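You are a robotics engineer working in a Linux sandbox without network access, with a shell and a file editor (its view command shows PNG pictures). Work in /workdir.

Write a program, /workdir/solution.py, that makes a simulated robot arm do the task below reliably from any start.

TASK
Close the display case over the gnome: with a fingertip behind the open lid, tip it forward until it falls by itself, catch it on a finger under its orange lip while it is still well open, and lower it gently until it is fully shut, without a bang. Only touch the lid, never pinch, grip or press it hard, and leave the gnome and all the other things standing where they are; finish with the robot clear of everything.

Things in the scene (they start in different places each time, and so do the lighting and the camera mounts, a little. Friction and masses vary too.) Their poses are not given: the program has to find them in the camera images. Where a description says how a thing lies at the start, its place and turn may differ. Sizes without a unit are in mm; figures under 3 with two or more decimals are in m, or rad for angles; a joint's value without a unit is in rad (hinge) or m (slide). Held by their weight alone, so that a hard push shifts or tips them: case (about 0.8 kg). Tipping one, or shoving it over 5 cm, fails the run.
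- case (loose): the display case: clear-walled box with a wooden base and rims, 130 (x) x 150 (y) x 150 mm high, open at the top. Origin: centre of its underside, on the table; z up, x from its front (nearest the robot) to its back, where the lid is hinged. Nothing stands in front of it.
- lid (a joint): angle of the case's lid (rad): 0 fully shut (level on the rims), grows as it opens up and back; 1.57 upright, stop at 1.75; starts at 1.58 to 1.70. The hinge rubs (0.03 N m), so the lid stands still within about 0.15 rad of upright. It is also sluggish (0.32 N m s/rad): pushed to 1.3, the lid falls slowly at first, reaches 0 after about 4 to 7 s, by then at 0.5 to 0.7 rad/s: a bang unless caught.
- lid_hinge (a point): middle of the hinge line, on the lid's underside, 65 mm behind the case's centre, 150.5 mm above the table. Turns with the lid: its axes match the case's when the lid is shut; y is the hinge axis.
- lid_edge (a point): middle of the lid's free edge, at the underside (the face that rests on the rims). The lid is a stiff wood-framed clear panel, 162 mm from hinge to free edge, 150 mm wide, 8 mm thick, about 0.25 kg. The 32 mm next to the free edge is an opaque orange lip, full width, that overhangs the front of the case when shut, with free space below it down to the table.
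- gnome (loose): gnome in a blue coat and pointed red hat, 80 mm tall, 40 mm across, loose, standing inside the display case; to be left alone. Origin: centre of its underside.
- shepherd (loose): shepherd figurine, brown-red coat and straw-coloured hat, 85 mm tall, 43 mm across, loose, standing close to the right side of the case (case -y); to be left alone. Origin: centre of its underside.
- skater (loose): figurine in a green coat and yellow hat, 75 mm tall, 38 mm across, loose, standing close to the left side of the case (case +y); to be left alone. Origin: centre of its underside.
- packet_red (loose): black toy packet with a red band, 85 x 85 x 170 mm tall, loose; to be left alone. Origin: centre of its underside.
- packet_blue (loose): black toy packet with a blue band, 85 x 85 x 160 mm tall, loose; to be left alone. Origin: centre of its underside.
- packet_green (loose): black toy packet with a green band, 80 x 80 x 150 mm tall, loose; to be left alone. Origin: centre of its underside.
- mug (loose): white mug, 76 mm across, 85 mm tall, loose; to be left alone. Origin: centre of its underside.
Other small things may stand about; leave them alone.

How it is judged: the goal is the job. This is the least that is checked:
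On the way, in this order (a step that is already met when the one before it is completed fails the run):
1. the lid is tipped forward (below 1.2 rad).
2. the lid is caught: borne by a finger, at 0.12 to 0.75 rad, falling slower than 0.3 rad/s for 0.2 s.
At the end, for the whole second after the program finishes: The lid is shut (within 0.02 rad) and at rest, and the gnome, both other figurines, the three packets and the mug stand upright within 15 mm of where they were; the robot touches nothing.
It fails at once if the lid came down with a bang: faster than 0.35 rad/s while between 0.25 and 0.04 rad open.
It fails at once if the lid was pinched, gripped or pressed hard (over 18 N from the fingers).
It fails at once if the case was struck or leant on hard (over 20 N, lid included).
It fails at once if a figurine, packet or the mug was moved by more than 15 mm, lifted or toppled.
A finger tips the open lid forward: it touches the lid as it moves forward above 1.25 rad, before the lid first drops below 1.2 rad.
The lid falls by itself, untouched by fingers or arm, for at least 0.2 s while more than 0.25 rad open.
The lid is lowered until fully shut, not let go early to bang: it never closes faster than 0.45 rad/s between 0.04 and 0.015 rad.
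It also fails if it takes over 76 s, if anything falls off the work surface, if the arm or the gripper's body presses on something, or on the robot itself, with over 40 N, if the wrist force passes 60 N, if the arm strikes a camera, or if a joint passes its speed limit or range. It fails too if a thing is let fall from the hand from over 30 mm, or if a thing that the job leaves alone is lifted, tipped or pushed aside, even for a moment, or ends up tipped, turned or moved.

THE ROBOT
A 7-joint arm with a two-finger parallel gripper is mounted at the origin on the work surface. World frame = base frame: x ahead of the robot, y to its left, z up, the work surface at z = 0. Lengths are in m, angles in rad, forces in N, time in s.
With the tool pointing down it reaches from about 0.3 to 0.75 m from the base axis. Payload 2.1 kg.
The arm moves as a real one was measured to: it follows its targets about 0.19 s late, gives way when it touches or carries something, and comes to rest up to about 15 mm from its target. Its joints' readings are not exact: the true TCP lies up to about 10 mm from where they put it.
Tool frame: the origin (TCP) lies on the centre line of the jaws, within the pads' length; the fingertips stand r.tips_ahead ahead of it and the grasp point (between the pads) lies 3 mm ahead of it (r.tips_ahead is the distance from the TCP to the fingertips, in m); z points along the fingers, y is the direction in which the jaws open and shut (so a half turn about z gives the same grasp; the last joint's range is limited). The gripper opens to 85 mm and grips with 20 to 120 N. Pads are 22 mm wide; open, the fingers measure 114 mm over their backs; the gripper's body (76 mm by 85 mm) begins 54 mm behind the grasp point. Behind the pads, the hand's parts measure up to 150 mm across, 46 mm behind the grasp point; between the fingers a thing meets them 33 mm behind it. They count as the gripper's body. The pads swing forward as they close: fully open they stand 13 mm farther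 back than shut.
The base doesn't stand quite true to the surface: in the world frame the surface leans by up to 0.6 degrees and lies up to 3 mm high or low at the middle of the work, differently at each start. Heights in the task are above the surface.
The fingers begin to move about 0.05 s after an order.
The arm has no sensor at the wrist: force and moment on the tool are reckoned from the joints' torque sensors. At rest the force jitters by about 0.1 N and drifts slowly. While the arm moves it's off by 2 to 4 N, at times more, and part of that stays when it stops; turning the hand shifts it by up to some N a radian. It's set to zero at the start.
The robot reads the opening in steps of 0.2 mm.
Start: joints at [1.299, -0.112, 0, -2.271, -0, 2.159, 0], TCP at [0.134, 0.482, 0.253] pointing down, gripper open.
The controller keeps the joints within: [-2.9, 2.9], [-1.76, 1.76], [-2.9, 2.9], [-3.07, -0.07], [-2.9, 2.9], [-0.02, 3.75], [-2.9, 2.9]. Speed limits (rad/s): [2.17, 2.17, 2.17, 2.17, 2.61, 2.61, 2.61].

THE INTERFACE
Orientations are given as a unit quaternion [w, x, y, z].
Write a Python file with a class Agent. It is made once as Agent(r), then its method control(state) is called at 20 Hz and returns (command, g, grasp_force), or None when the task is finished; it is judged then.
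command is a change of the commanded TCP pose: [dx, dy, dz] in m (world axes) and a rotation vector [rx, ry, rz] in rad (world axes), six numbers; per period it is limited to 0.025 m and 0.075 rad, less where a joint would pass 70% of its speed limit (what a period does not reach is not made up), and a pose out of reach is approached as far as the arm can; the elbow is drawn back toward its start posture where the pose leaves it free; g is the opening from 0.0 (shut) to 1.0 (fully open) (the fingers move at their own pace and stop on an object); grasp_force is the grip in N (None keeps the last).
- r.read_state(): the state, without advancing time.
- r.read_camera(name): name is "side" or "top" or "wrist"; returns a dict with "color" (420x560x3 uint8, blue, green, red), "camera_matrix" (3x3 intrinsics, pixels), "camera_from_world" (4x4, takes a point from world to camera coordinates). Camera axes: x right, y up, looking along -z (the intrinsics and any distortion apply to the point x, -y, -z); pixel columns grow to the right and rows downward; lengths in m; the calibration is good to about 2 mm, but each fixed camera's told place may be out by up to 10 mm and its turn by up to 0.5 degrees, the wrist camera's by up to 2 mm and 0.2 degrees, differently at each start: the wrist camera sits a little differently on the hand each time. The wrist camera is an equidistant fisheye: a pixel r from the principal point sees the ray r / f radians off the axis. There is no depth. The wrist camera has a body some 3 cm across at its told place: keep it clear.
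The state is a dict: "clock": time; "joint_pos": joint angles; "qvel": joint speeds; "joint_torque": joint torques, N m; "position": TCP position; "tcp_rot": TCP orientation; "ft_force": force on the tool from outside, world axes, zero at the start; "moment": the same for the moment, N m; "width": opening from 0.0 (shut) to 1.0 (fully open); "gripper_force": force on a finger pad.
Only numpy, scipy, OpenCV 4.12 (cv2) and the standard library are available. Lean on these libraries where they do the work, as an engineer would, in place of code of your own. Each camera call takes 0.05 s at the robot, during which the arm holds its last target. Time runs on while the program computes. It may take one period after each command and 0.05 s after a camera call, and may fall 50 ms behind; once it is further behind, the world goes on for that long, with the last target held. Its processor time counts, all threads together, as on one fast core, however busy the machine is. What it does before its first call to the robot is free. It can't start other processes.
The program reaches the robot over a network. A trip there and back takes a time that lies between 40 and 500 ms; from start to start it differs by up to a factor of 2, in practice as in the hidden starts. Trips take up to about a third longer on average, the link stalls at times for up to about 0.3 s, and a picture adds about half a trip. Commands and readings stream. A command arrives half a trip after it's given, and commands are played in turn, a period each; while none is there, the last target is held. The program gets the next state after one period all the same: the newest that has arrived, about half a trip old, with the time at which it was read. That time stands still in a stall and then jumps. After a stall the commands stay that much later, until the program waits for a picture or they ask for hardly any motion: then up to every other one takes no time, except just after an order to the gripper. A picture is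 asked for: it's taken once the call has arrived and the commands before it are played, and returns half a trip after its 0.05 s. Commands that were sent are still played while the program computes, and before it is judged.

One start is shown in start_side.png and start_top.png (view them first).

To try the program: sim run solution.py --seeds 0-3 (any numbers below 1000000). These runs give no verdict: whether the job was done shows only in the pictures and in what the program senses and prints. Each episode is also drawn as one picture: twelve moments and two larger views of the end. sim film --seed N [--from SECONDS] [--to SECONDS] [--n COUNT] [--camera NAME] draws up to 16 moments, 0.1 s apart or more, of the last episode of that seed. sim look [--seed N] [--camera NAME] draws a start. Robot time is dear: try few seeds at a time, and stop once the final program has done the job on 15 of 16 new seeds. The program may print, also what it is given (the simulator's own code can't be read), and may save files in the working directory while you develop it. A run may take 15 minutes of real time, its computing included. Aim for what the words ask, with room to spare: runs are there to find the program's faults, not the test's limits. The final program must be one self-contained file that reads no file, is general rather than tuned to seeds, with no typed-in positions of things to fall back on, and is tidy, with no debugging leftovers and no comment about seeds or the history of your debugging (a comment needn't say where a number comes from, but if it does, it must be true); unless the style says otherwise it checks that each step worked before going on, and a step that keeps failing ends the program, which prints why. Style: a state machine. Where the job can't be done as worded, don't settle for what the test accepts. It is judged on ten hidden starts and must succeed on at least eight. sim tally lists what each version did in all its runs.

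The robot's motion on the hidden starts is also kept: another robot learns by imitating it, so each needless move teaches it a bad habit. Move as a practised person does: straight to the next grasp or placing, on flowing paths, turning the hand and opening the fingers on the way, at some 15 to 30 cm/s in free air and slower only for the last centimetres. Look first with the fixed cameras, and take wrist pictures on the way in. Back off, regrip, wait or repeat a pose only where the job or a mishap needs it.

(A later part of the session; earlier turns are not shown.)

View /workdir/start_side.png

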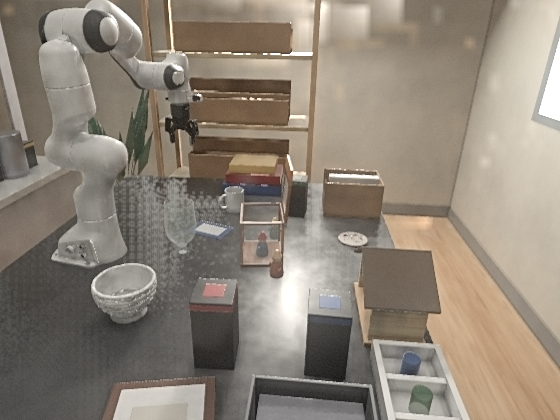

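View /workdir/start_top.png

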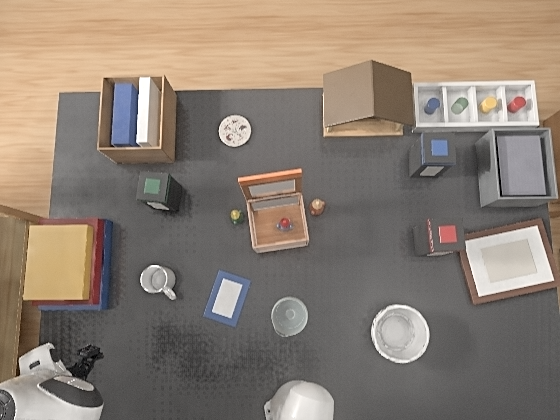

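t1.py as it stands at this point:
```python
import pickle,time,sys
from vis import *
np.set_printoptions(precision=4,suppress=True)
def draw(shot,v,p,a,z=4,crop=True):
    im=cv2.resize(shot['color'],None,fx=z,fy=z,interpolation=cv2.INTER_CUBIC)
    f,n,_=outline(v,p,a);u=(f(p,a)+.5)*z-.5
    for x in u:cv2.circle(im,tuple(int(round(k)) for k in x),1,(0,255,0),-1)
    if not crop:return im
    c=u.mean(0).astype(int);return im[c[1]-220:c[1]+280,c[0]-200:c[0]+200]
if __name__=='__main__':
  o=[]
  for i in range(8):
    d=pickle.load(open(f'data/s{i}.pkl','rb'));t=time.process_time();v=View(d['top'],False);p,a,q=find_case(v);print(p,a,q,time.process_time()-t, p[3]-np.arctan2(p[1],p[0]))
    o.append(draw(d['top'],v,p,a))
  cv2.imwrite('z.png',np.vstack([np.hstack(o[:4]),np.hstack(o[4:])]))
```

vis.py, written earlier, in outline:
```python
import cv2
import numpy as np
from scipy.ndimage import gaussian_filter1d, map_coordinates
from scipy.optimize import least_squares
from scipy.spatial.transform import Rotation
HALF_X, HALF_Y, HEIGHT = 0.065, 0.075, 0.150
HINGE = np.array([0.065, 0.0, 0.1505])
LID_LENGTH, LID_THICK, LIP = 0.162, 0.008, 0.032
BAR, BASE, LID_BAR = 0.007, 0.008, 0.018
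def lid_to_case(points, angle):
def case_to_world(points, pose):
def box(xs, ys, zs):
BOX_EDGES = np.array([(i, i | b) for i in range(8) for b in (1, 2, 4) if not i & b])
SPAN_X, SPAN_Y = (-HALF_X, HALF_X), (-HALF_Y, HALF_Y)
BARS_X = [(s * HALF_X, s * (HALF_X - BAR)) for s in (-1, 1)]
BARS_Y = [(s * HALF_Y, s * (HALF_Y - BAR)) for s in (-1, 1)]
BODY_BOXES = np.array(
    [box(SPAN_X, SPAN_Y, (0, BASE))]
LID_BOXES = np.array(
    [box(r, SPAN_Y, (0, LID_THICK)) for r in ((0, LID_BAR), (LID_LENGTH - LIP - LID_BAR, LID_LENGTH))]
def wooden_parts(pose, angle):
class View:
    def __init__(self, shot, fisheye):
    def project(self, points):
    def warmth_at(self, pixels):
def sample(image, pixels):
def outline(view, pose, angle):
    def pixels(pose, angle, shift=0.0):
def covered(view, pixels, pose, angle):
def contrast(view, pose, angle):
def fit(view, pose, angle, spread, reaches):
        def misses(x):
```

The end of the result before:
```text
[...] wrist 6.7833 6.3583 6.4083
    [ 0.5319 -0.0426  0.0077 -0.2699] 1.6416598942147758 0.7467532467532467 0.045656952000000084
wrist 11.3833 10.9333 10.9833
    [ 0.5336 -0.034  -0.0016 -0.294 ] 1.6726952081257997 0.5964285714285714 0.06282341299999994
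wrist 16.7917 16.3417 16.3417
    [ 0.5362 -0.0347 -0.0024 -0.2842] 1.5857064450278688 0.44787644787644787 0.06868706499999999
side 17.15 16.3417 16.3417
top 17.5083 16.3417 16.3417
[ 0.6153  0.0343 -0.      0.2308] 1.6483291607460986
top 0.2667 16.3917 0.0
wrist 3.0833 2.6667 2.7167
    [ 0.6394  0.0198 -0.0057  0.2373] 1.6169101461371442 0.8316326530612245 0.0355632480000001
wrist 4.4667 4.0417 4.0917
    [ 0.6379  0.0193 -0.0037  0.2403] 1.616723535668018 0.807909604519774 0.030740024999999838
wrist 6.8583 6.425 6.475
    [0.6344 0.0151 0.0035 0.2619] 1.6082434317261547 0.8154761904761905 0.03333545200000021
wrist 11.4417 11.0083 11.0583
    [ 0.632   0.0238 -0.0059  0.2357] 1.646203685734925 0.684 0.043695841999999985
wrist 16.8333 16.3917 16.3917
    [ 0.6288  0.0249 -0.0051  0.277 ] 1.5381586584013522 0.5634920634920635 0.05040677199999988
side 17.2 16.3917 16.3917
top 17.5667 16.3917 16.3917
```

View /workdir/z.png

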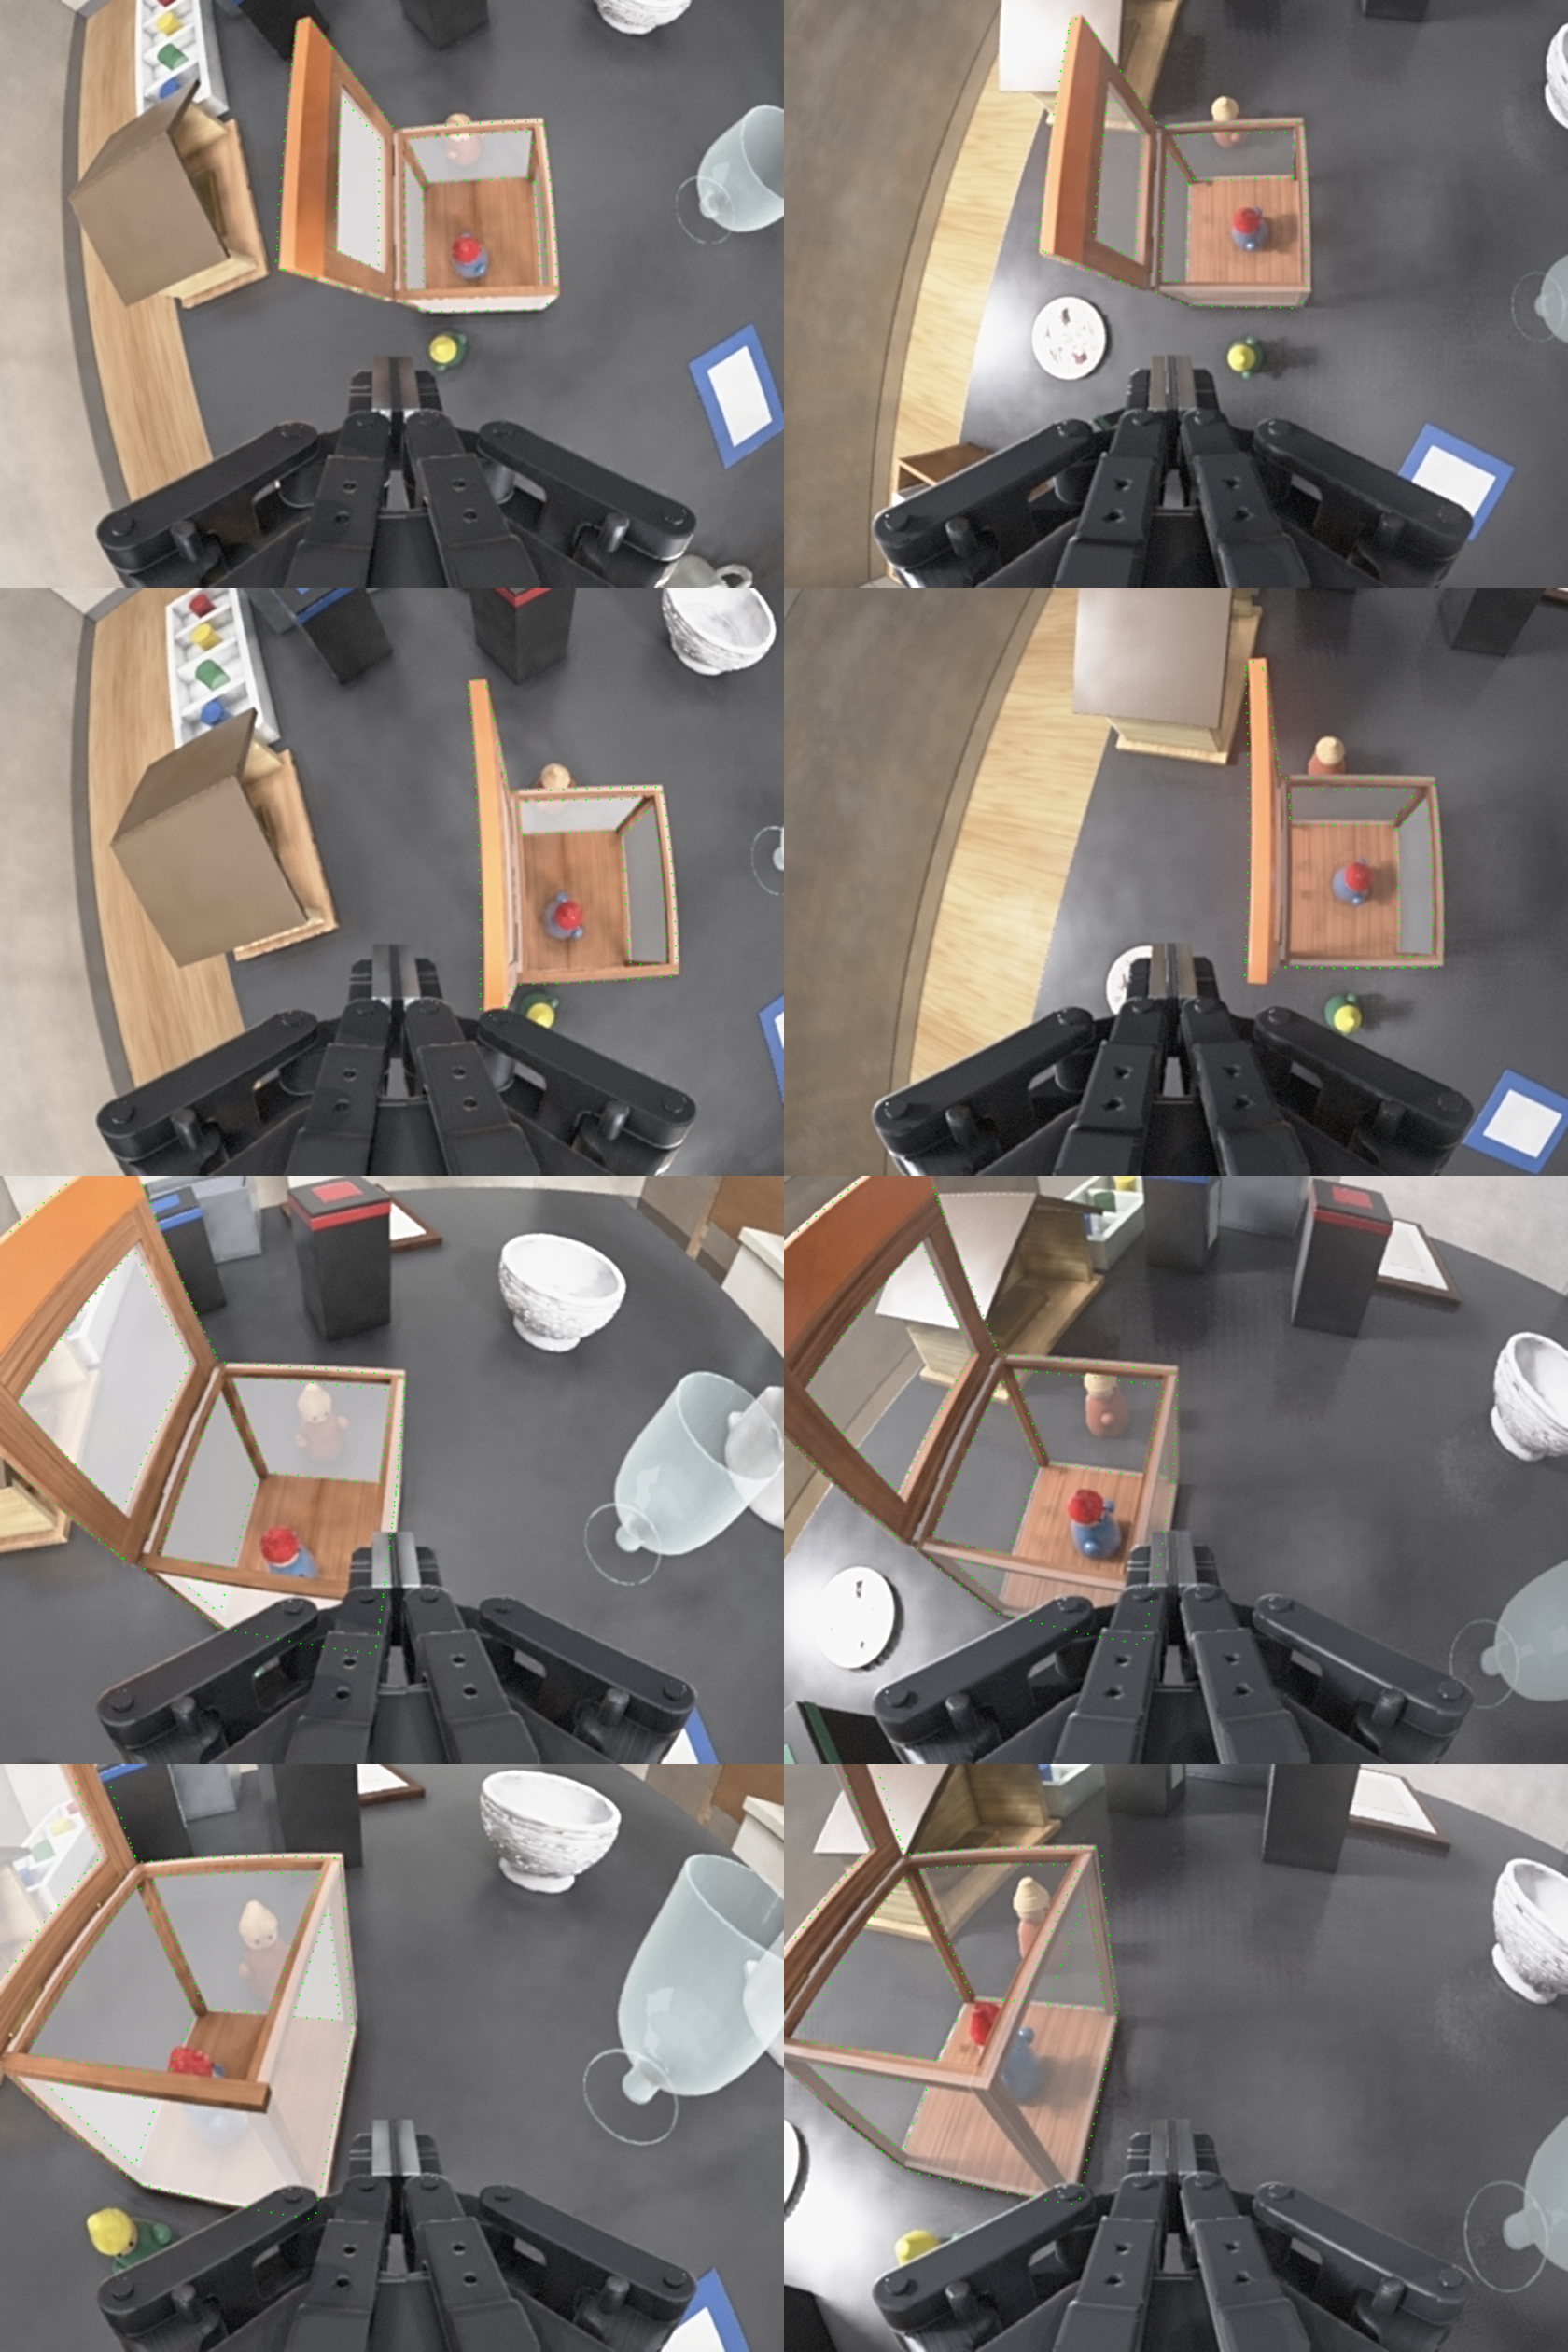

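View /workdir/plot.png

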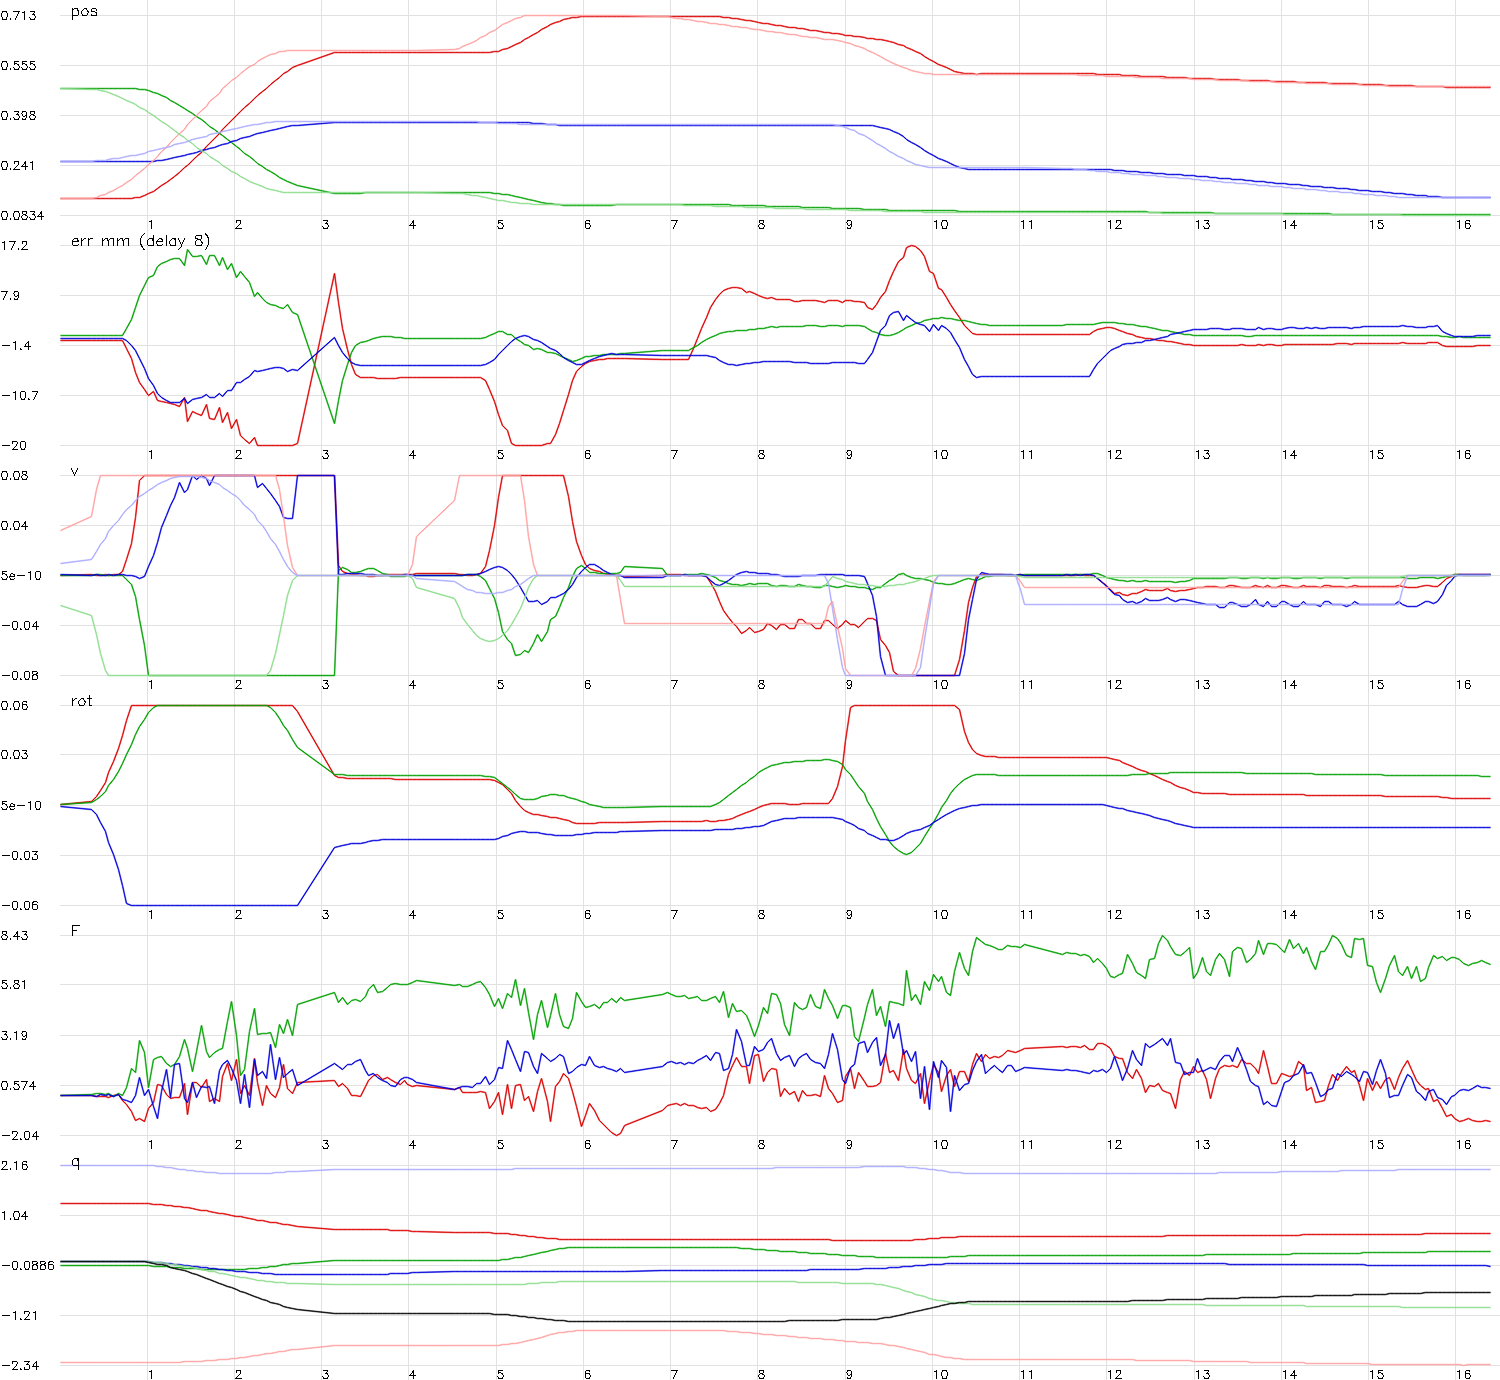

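```bash
cd /workdir; cat > t3.py <<'E'
from t1 import *
import vis,glob
def setdims(d):
    post,rimw,rimh,base,l0,l1,ls,hx,hy,H,ly=d[:11]/1000
    SX,SY=(-hx,hx),(-hy,hy)
    bx=lambda w:[(s*hx,s*(hx-w)) for s in(-1,1)];by=lambda w:[(s*hy,s*(hy-w)) for s in(-1,1)]
    vis.BODY_BOXES=np.array([box(SX,SY,(0,base))]+[box(x,y,(0,H)) for x in bx(post) for y in by(post)]+[box(x,SY,(H-rimh,H)) for x in bx(rimw)]+[box(SX,y,(H-rimh,H)) for y in by(rimw)])
    vis.LID_BOXES=np.array([box(r,(-ly,ly),(0,.008)) for r in((0,l0),(l1,.162))]+[box((0,.162),(s*ly,s*(ly-ls)),(0,.008)) for s in(-1,1)])
d=np.array([7,7,7,8,18,112,18,65,75,150,75,1.,0,0,0]);d0=d.copy()
V=[];X=[];S=[]
for fn in sorted(glob.glob('data/p_*')):
    log,shots,pose,a=pickle.load(open(fn,'rb'))
    for n,c,st,k in shots[1:6]:
        v=View(c,True);pose,a,q=fit(v,pose,a,np.array([.015,.015,.01,.05,.05]),(24,12,6,4));V.append(v);X.append(np.r_[pose,a,0,0]);v.e0=v.extrinsic.copy();v.k0=v.k.copy();v.c=pose[:3]+[0,0,.15];S.append(c)
X=np.array(X)
def tilt(v,x,d):
    T=np.eye(4);T[:3,:3]=Rotation.from_rotvec([x[5],x[6],0]).as_matrix();T[:3,3]=v.c-T[:3,:3]@v.c;v.extrinsic=v.e0@T
    v.k=v.k0+[[d[12],0,d[13]],[0,d[12],d[14]],[0,0,0]]
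for reach in(6,5,4,3,3):
    setdims(d);O=[]
    for v,x in zip(V,X):
        tilt(v,x,d);pix,nor,_=outline(v,x[:4],x[4]);at=pix(x[:4],x[4]);steps=np.arange(-reach,reach+.1,.25)+d[11]
        dr=-gaussian_filter1d(v.warmth_at(at[:,None]+steps[:,None]*nor[:,None]),4,axis=1,order=1,mode='nearest');b=dr.argmax(1)
        O.append((pix,nor,at+steps[b,None]*nor,dr.max(1)>.003))
    def res(z):
        dd=z[:15];setdims(dd);r=[(dd-d0)*np.r_[[.1]*7,[float(sys.argv[1])]*4,.1,[float(sys.argv[2])]*3]]
        for v,x,(pix,nor,f,s) in zip(V,z[15:].reshape(-1,7),O):
            tilt(v,x,dd);r.append((((pix(x[:4],x[4])-f)*nor).sum(1)+dd[11])[s])
        return np.concatenate(r)
    s=least_squares(res,np.r_[d,X.ravel()],loss='soft_l1',f_scale=.5,x_scale='jac',max_nfev=15);d=s.x[:15];X=s.x[15:].reshape(-1,7)
print(d,np.median(abs(s.fun)));print(X)
cv2.imwrite('z.png',np.vstack([draw(S[i],V[i],X[i,:4],X[i,4],3,False) for i in(1,3)])[:,:1300])
E
export OMP_NUM_THREADS=1; python3 t3.py 1000 1000;python3 t3.py 1 .3
```

View /workdir/z.png

```text
[  8.8617   9.415    4.0989  13.9107  16.4932 111.5972  17.6044  65.
  75.     150.      75.      -1.2377  -0.       0.      -0.    ] 0.46465041125819195
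[[ 0.5319 -0.0359  0.008  -0.2693  1.697   0.002  -0.0337]
 [ 0.5338 -0.0378  0.0064 -0.2829  1.6677  0.0031 -0.0139]
 [ 0.5331 -0.0415  0.0119 -0.2684  1.6406 -0.0043  0.0001]
 [ 0.532  -0.0316  0.0019 -0.2818  1.6364  0.0259  0.019 ]
 [ 0.534  -0.0305  0.0002 -0.2736  1.5549  0.0307  0.0303]
 [ 0.6381  0.0216  0.0015  0.2426  1.574   0.0023  0.0311]
 [ 0.638   0.0209  0.0022  0.2437  1.5691  0.0006  0.0338]
 [ 0.6341  0.0115 -0.001   0.2608  1.6207  0.0032  0.0024]
 [ 0.6307  0.0253 -0.0022  0.2467  1.5851  0.005   0.0481]
 [ 0.6321  0.0276 -0.0046  0.2472  1.5021 -0.0016  0.0504]]
[  8.8827   9.0519   3.9207  11.6174  14.1766 109.9867  18.2127  65.7225
  76.2287 147.0387  78.2003  -1.2617  -3.9981   4.9164  -5.3275] 0.47715941626957126
[[ 0.5409 -0.0364  0.0028 -0.2655  1.6736  0.0288 -0.0228]
 [ 0.5404 -0.0373  0.0022 -0.2666  1.6725  0.027  -0.0204]
 [ 0.5373 -0.0368  0.0107 -0.2621  1.6502  0.0053 -0.014 ]
 [ 0.5373 -0.0305  0.0014 -0.2592  1.6615  0.0532  0.0034]
 [ 0.5388 -0.0287  0.0021 -0.2517  1.6144  0.0516  0.0218]
 [ 0.6429  0.0253 -0.0025  0.2556  1.6052  0.0244  0.0188]
 [ 0.6421  0.0248 -0.0019  0.2564  1.6027  0.0244  0.0189]
 [ 0.636   0.018   0.0002  0.2674  1.6276  0.0267 -0.0041]
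 [ 0.6344  0.0289 -0.0031  0.269   1.6228  0.0365  0.0463]
 [ 0.6347  0.032  -0.0019  0.2691  1.5629  0.0224  0.0525]]
```

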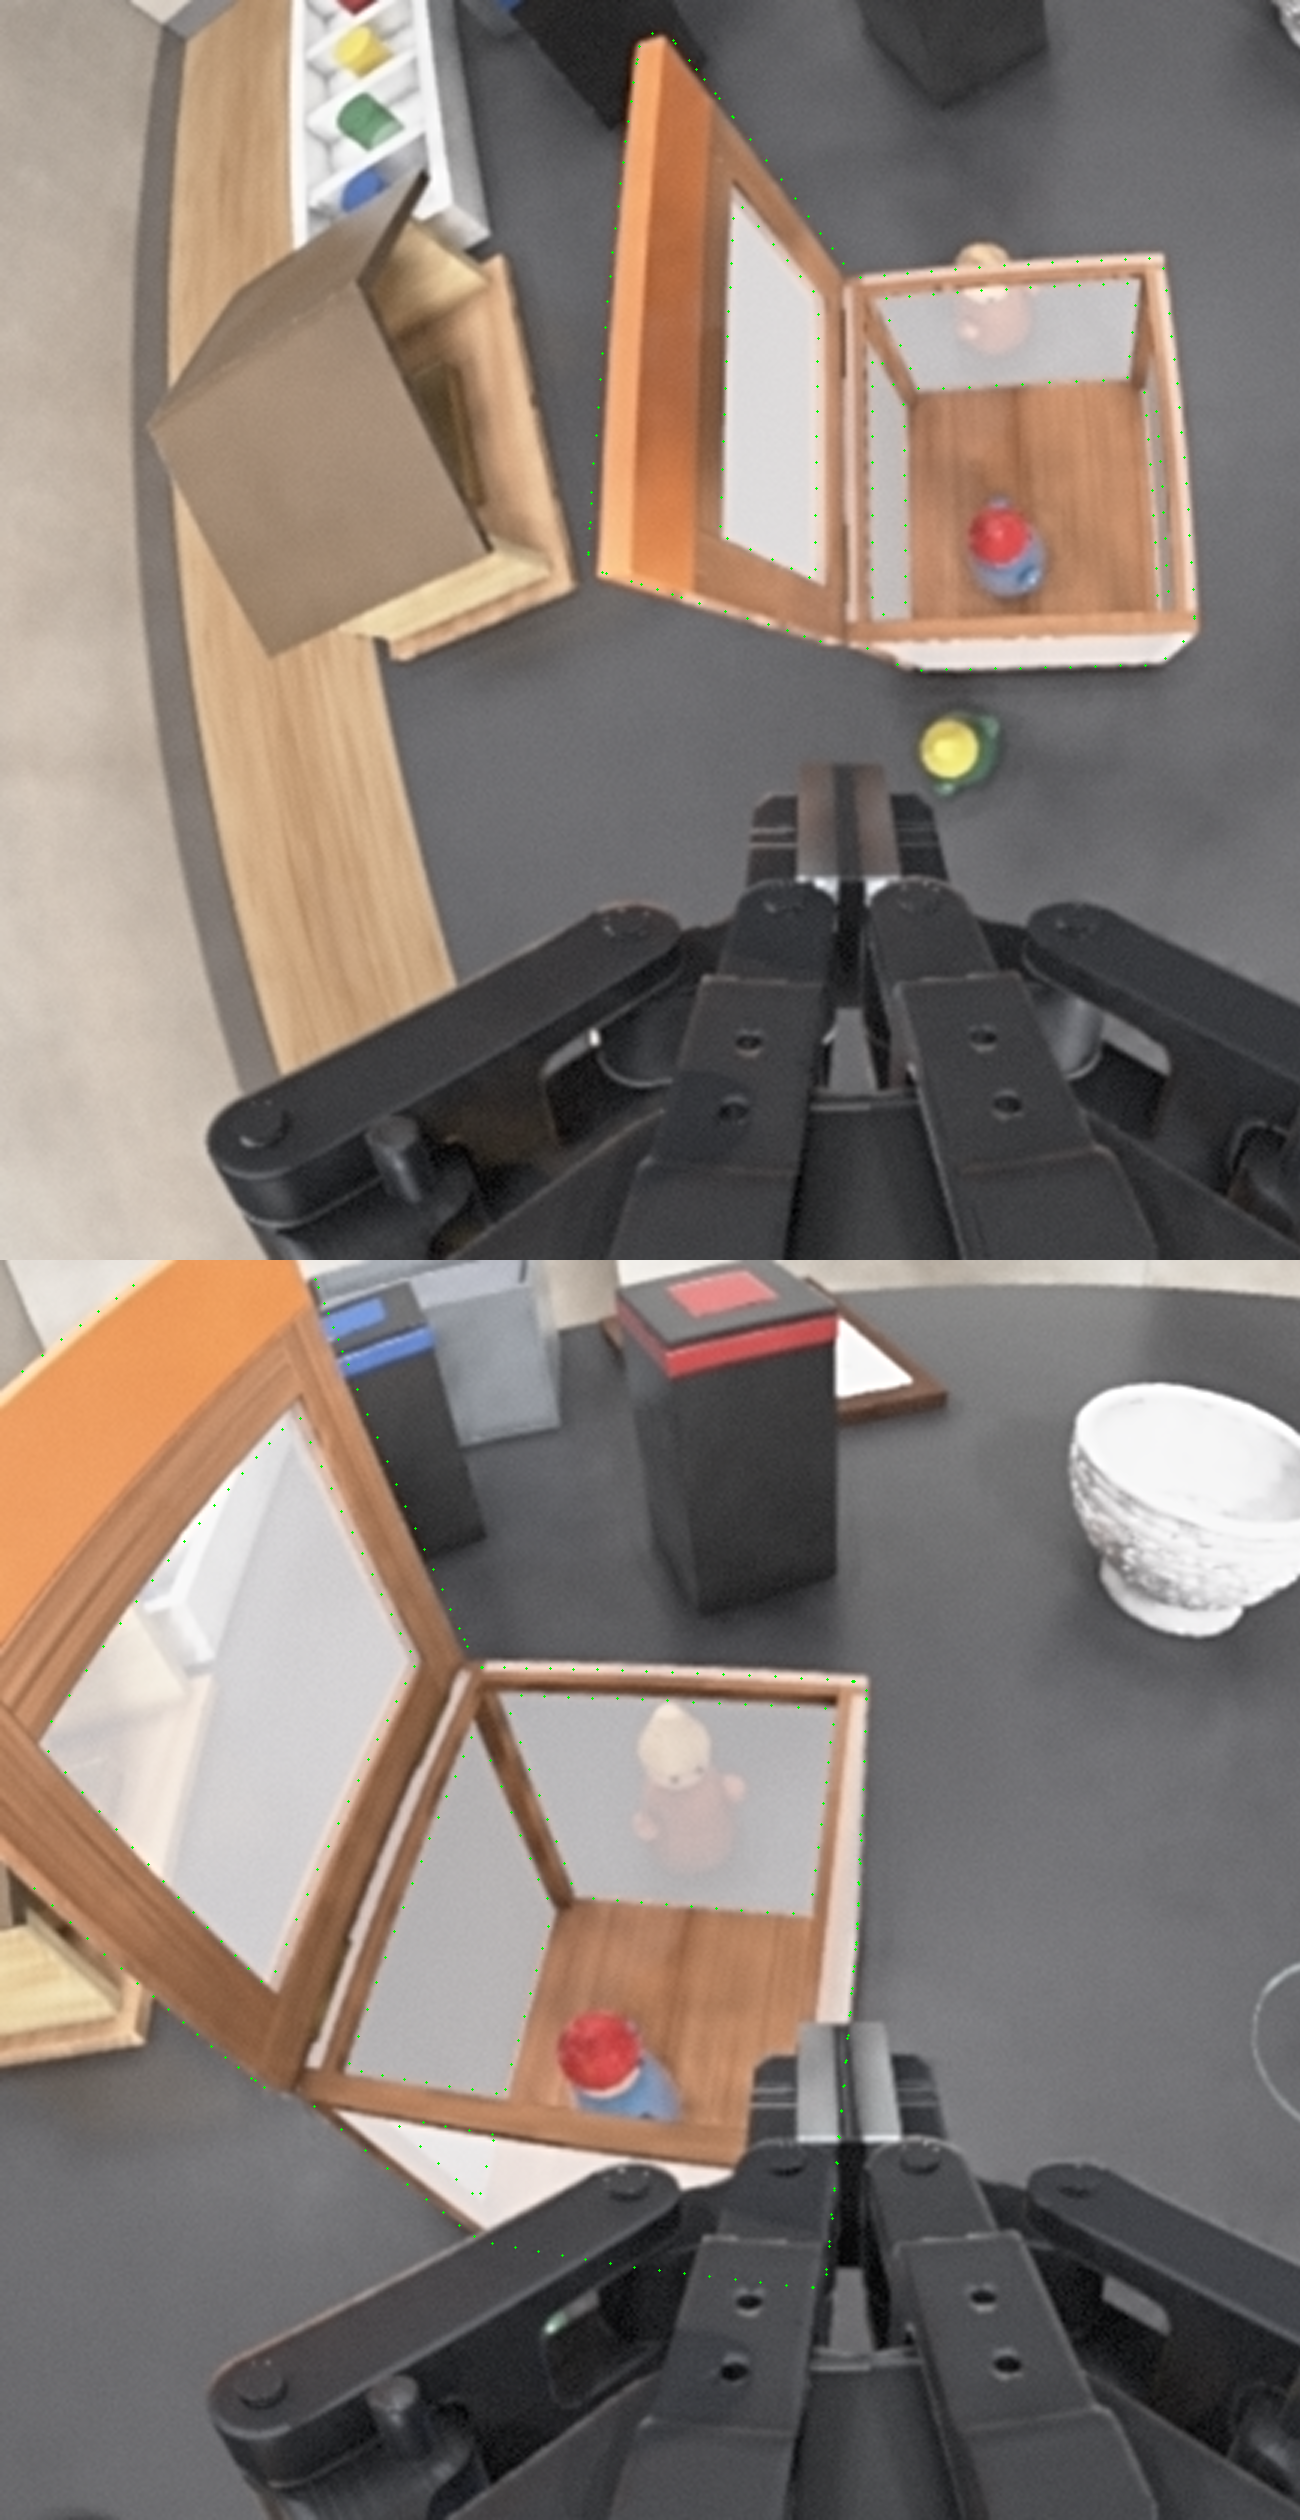

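```bash
cd /workdir; python3 - <<'E'
s=open('t3.py').read()
s=s.replace("dr=-gaussian_filter1d(v.warmth_at(at[:,None]+steps[:,None]*nor[:,None]),4,axis=1,order=1,mode='nearest');b=dr.argmax(1)",
"im=S[V.index(v)]['color'].astype(np.float32);dr=np.linalg.norm([gaussian_filter1d(sample(im[...,k],at[:,None]+steps[:,None]*nor[:,None]),3,axis=1,order=1,mode='nearest') for k in range(3)],axis=0);b=(dr*np.exp(-.5*(steps/reach)**2)).argmax(1)").replace('>.003','>2').replace('75,1.,0','75,0.,0')
s+="\ncv2.imwrite('w.png',np.vstack([np.hstack([S[i]['color'],cv2.cvtColor((V[i].warmth*1270).astype(np.uint8),cv2.COLOR_GRAY2BGR)]) for i in(1,3,8)]))"
open('t3.py','w').write(s)
E
export OMP_NUM_THREADS=1; python3 t3.py 1 .3;python3 t3.py 1000 1000
```

View /workdir/z.png

View /workdir/w.png

```text
[  8.5681   6.3268   9.0244   3.6167  10.6163 111.0358  18.3221  66.4805
  76.8848 146.575   77.6089  -0.5022   1.0643 -13.731  -10.5211] 0.3453293451703488
[[ 0.5231 -0.025  -0.0045 -0.2625  1.6692  0.0492  0.0288]
 [ 0.5217 -0.0254 -0.0042 -0.2617  1.6776  0.0478  0.0244]
 [ 0.517  -0.0284  0.0023 -0.267   1.652   0.0477  0.0401]
 [ 0.5227 -0.0289 -0.0062 -0.2869  1.6495  0.0558  0.0526]
 [ 0.5272 -0.0334 -0.0071 -0.2863  1.6933  0.0588  0.0451]
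 [ 0.6196  0.0247 -0.0111  0.2568  1.6317  0.0227  0.0454]
 [ 0.6188  0.0236 -0.0105  0.2533  1.6343  0.0213  0.0432]
 [ 0.6159  0.0189  0.0002  0.252   1.6012  0.0046  0.0571]
 [ 0.6201  0.0227 -0.0103  0.2423  1.5949  0.0088  0.0806]
 [ 0.6241  0.0214 -0.0111  0.2492  1.6963  0.0228  0.0549]]
[  7.563    5.159    9.3423   8.7746  12.0982 112.5855  17.3431  65.
  75.     150.      75.      -0.1921  -0.      -0.      -0.    ] 0.401164901976059
[[ 0.5336 -0.0375  0.0053 -0.2618  1.6592  0.0017 -0.0039]
 [ 0.5326 -0.0382  0.0056 -0.2603  1.6687  0.0001 -0.0086]
 [ 0.5297 -0.043   0.0076 -0.2643  1.6398  0.0019  0.0083]
 [ 0.5318 -0.0333  0.0016 -0.2694  1.64    0.0152  0.0225]
 [ 0.5342 -0.0346  0.0002 -0.2693  1.6807  0.0198  0.0141]
 [ 0.636   0.019  -0.0001  0.2596  1.6132 -0.0019  0.0033]
 [ 0.6356  0.0183  0.0001  0.2585  1.617  -0.002  -0.0015]
 [ 0.6346  0.0133  0.0068  0.2569  1.5889 -0.0174  0.0072]
 [ 0.6305  0.0241 -0.0021  0.2556  1.5909 -0.0105  0.0292]
 [ 0.6303  0.0241 -0.0033  0.2722  1.6727  0.0075  0.0024]]
```

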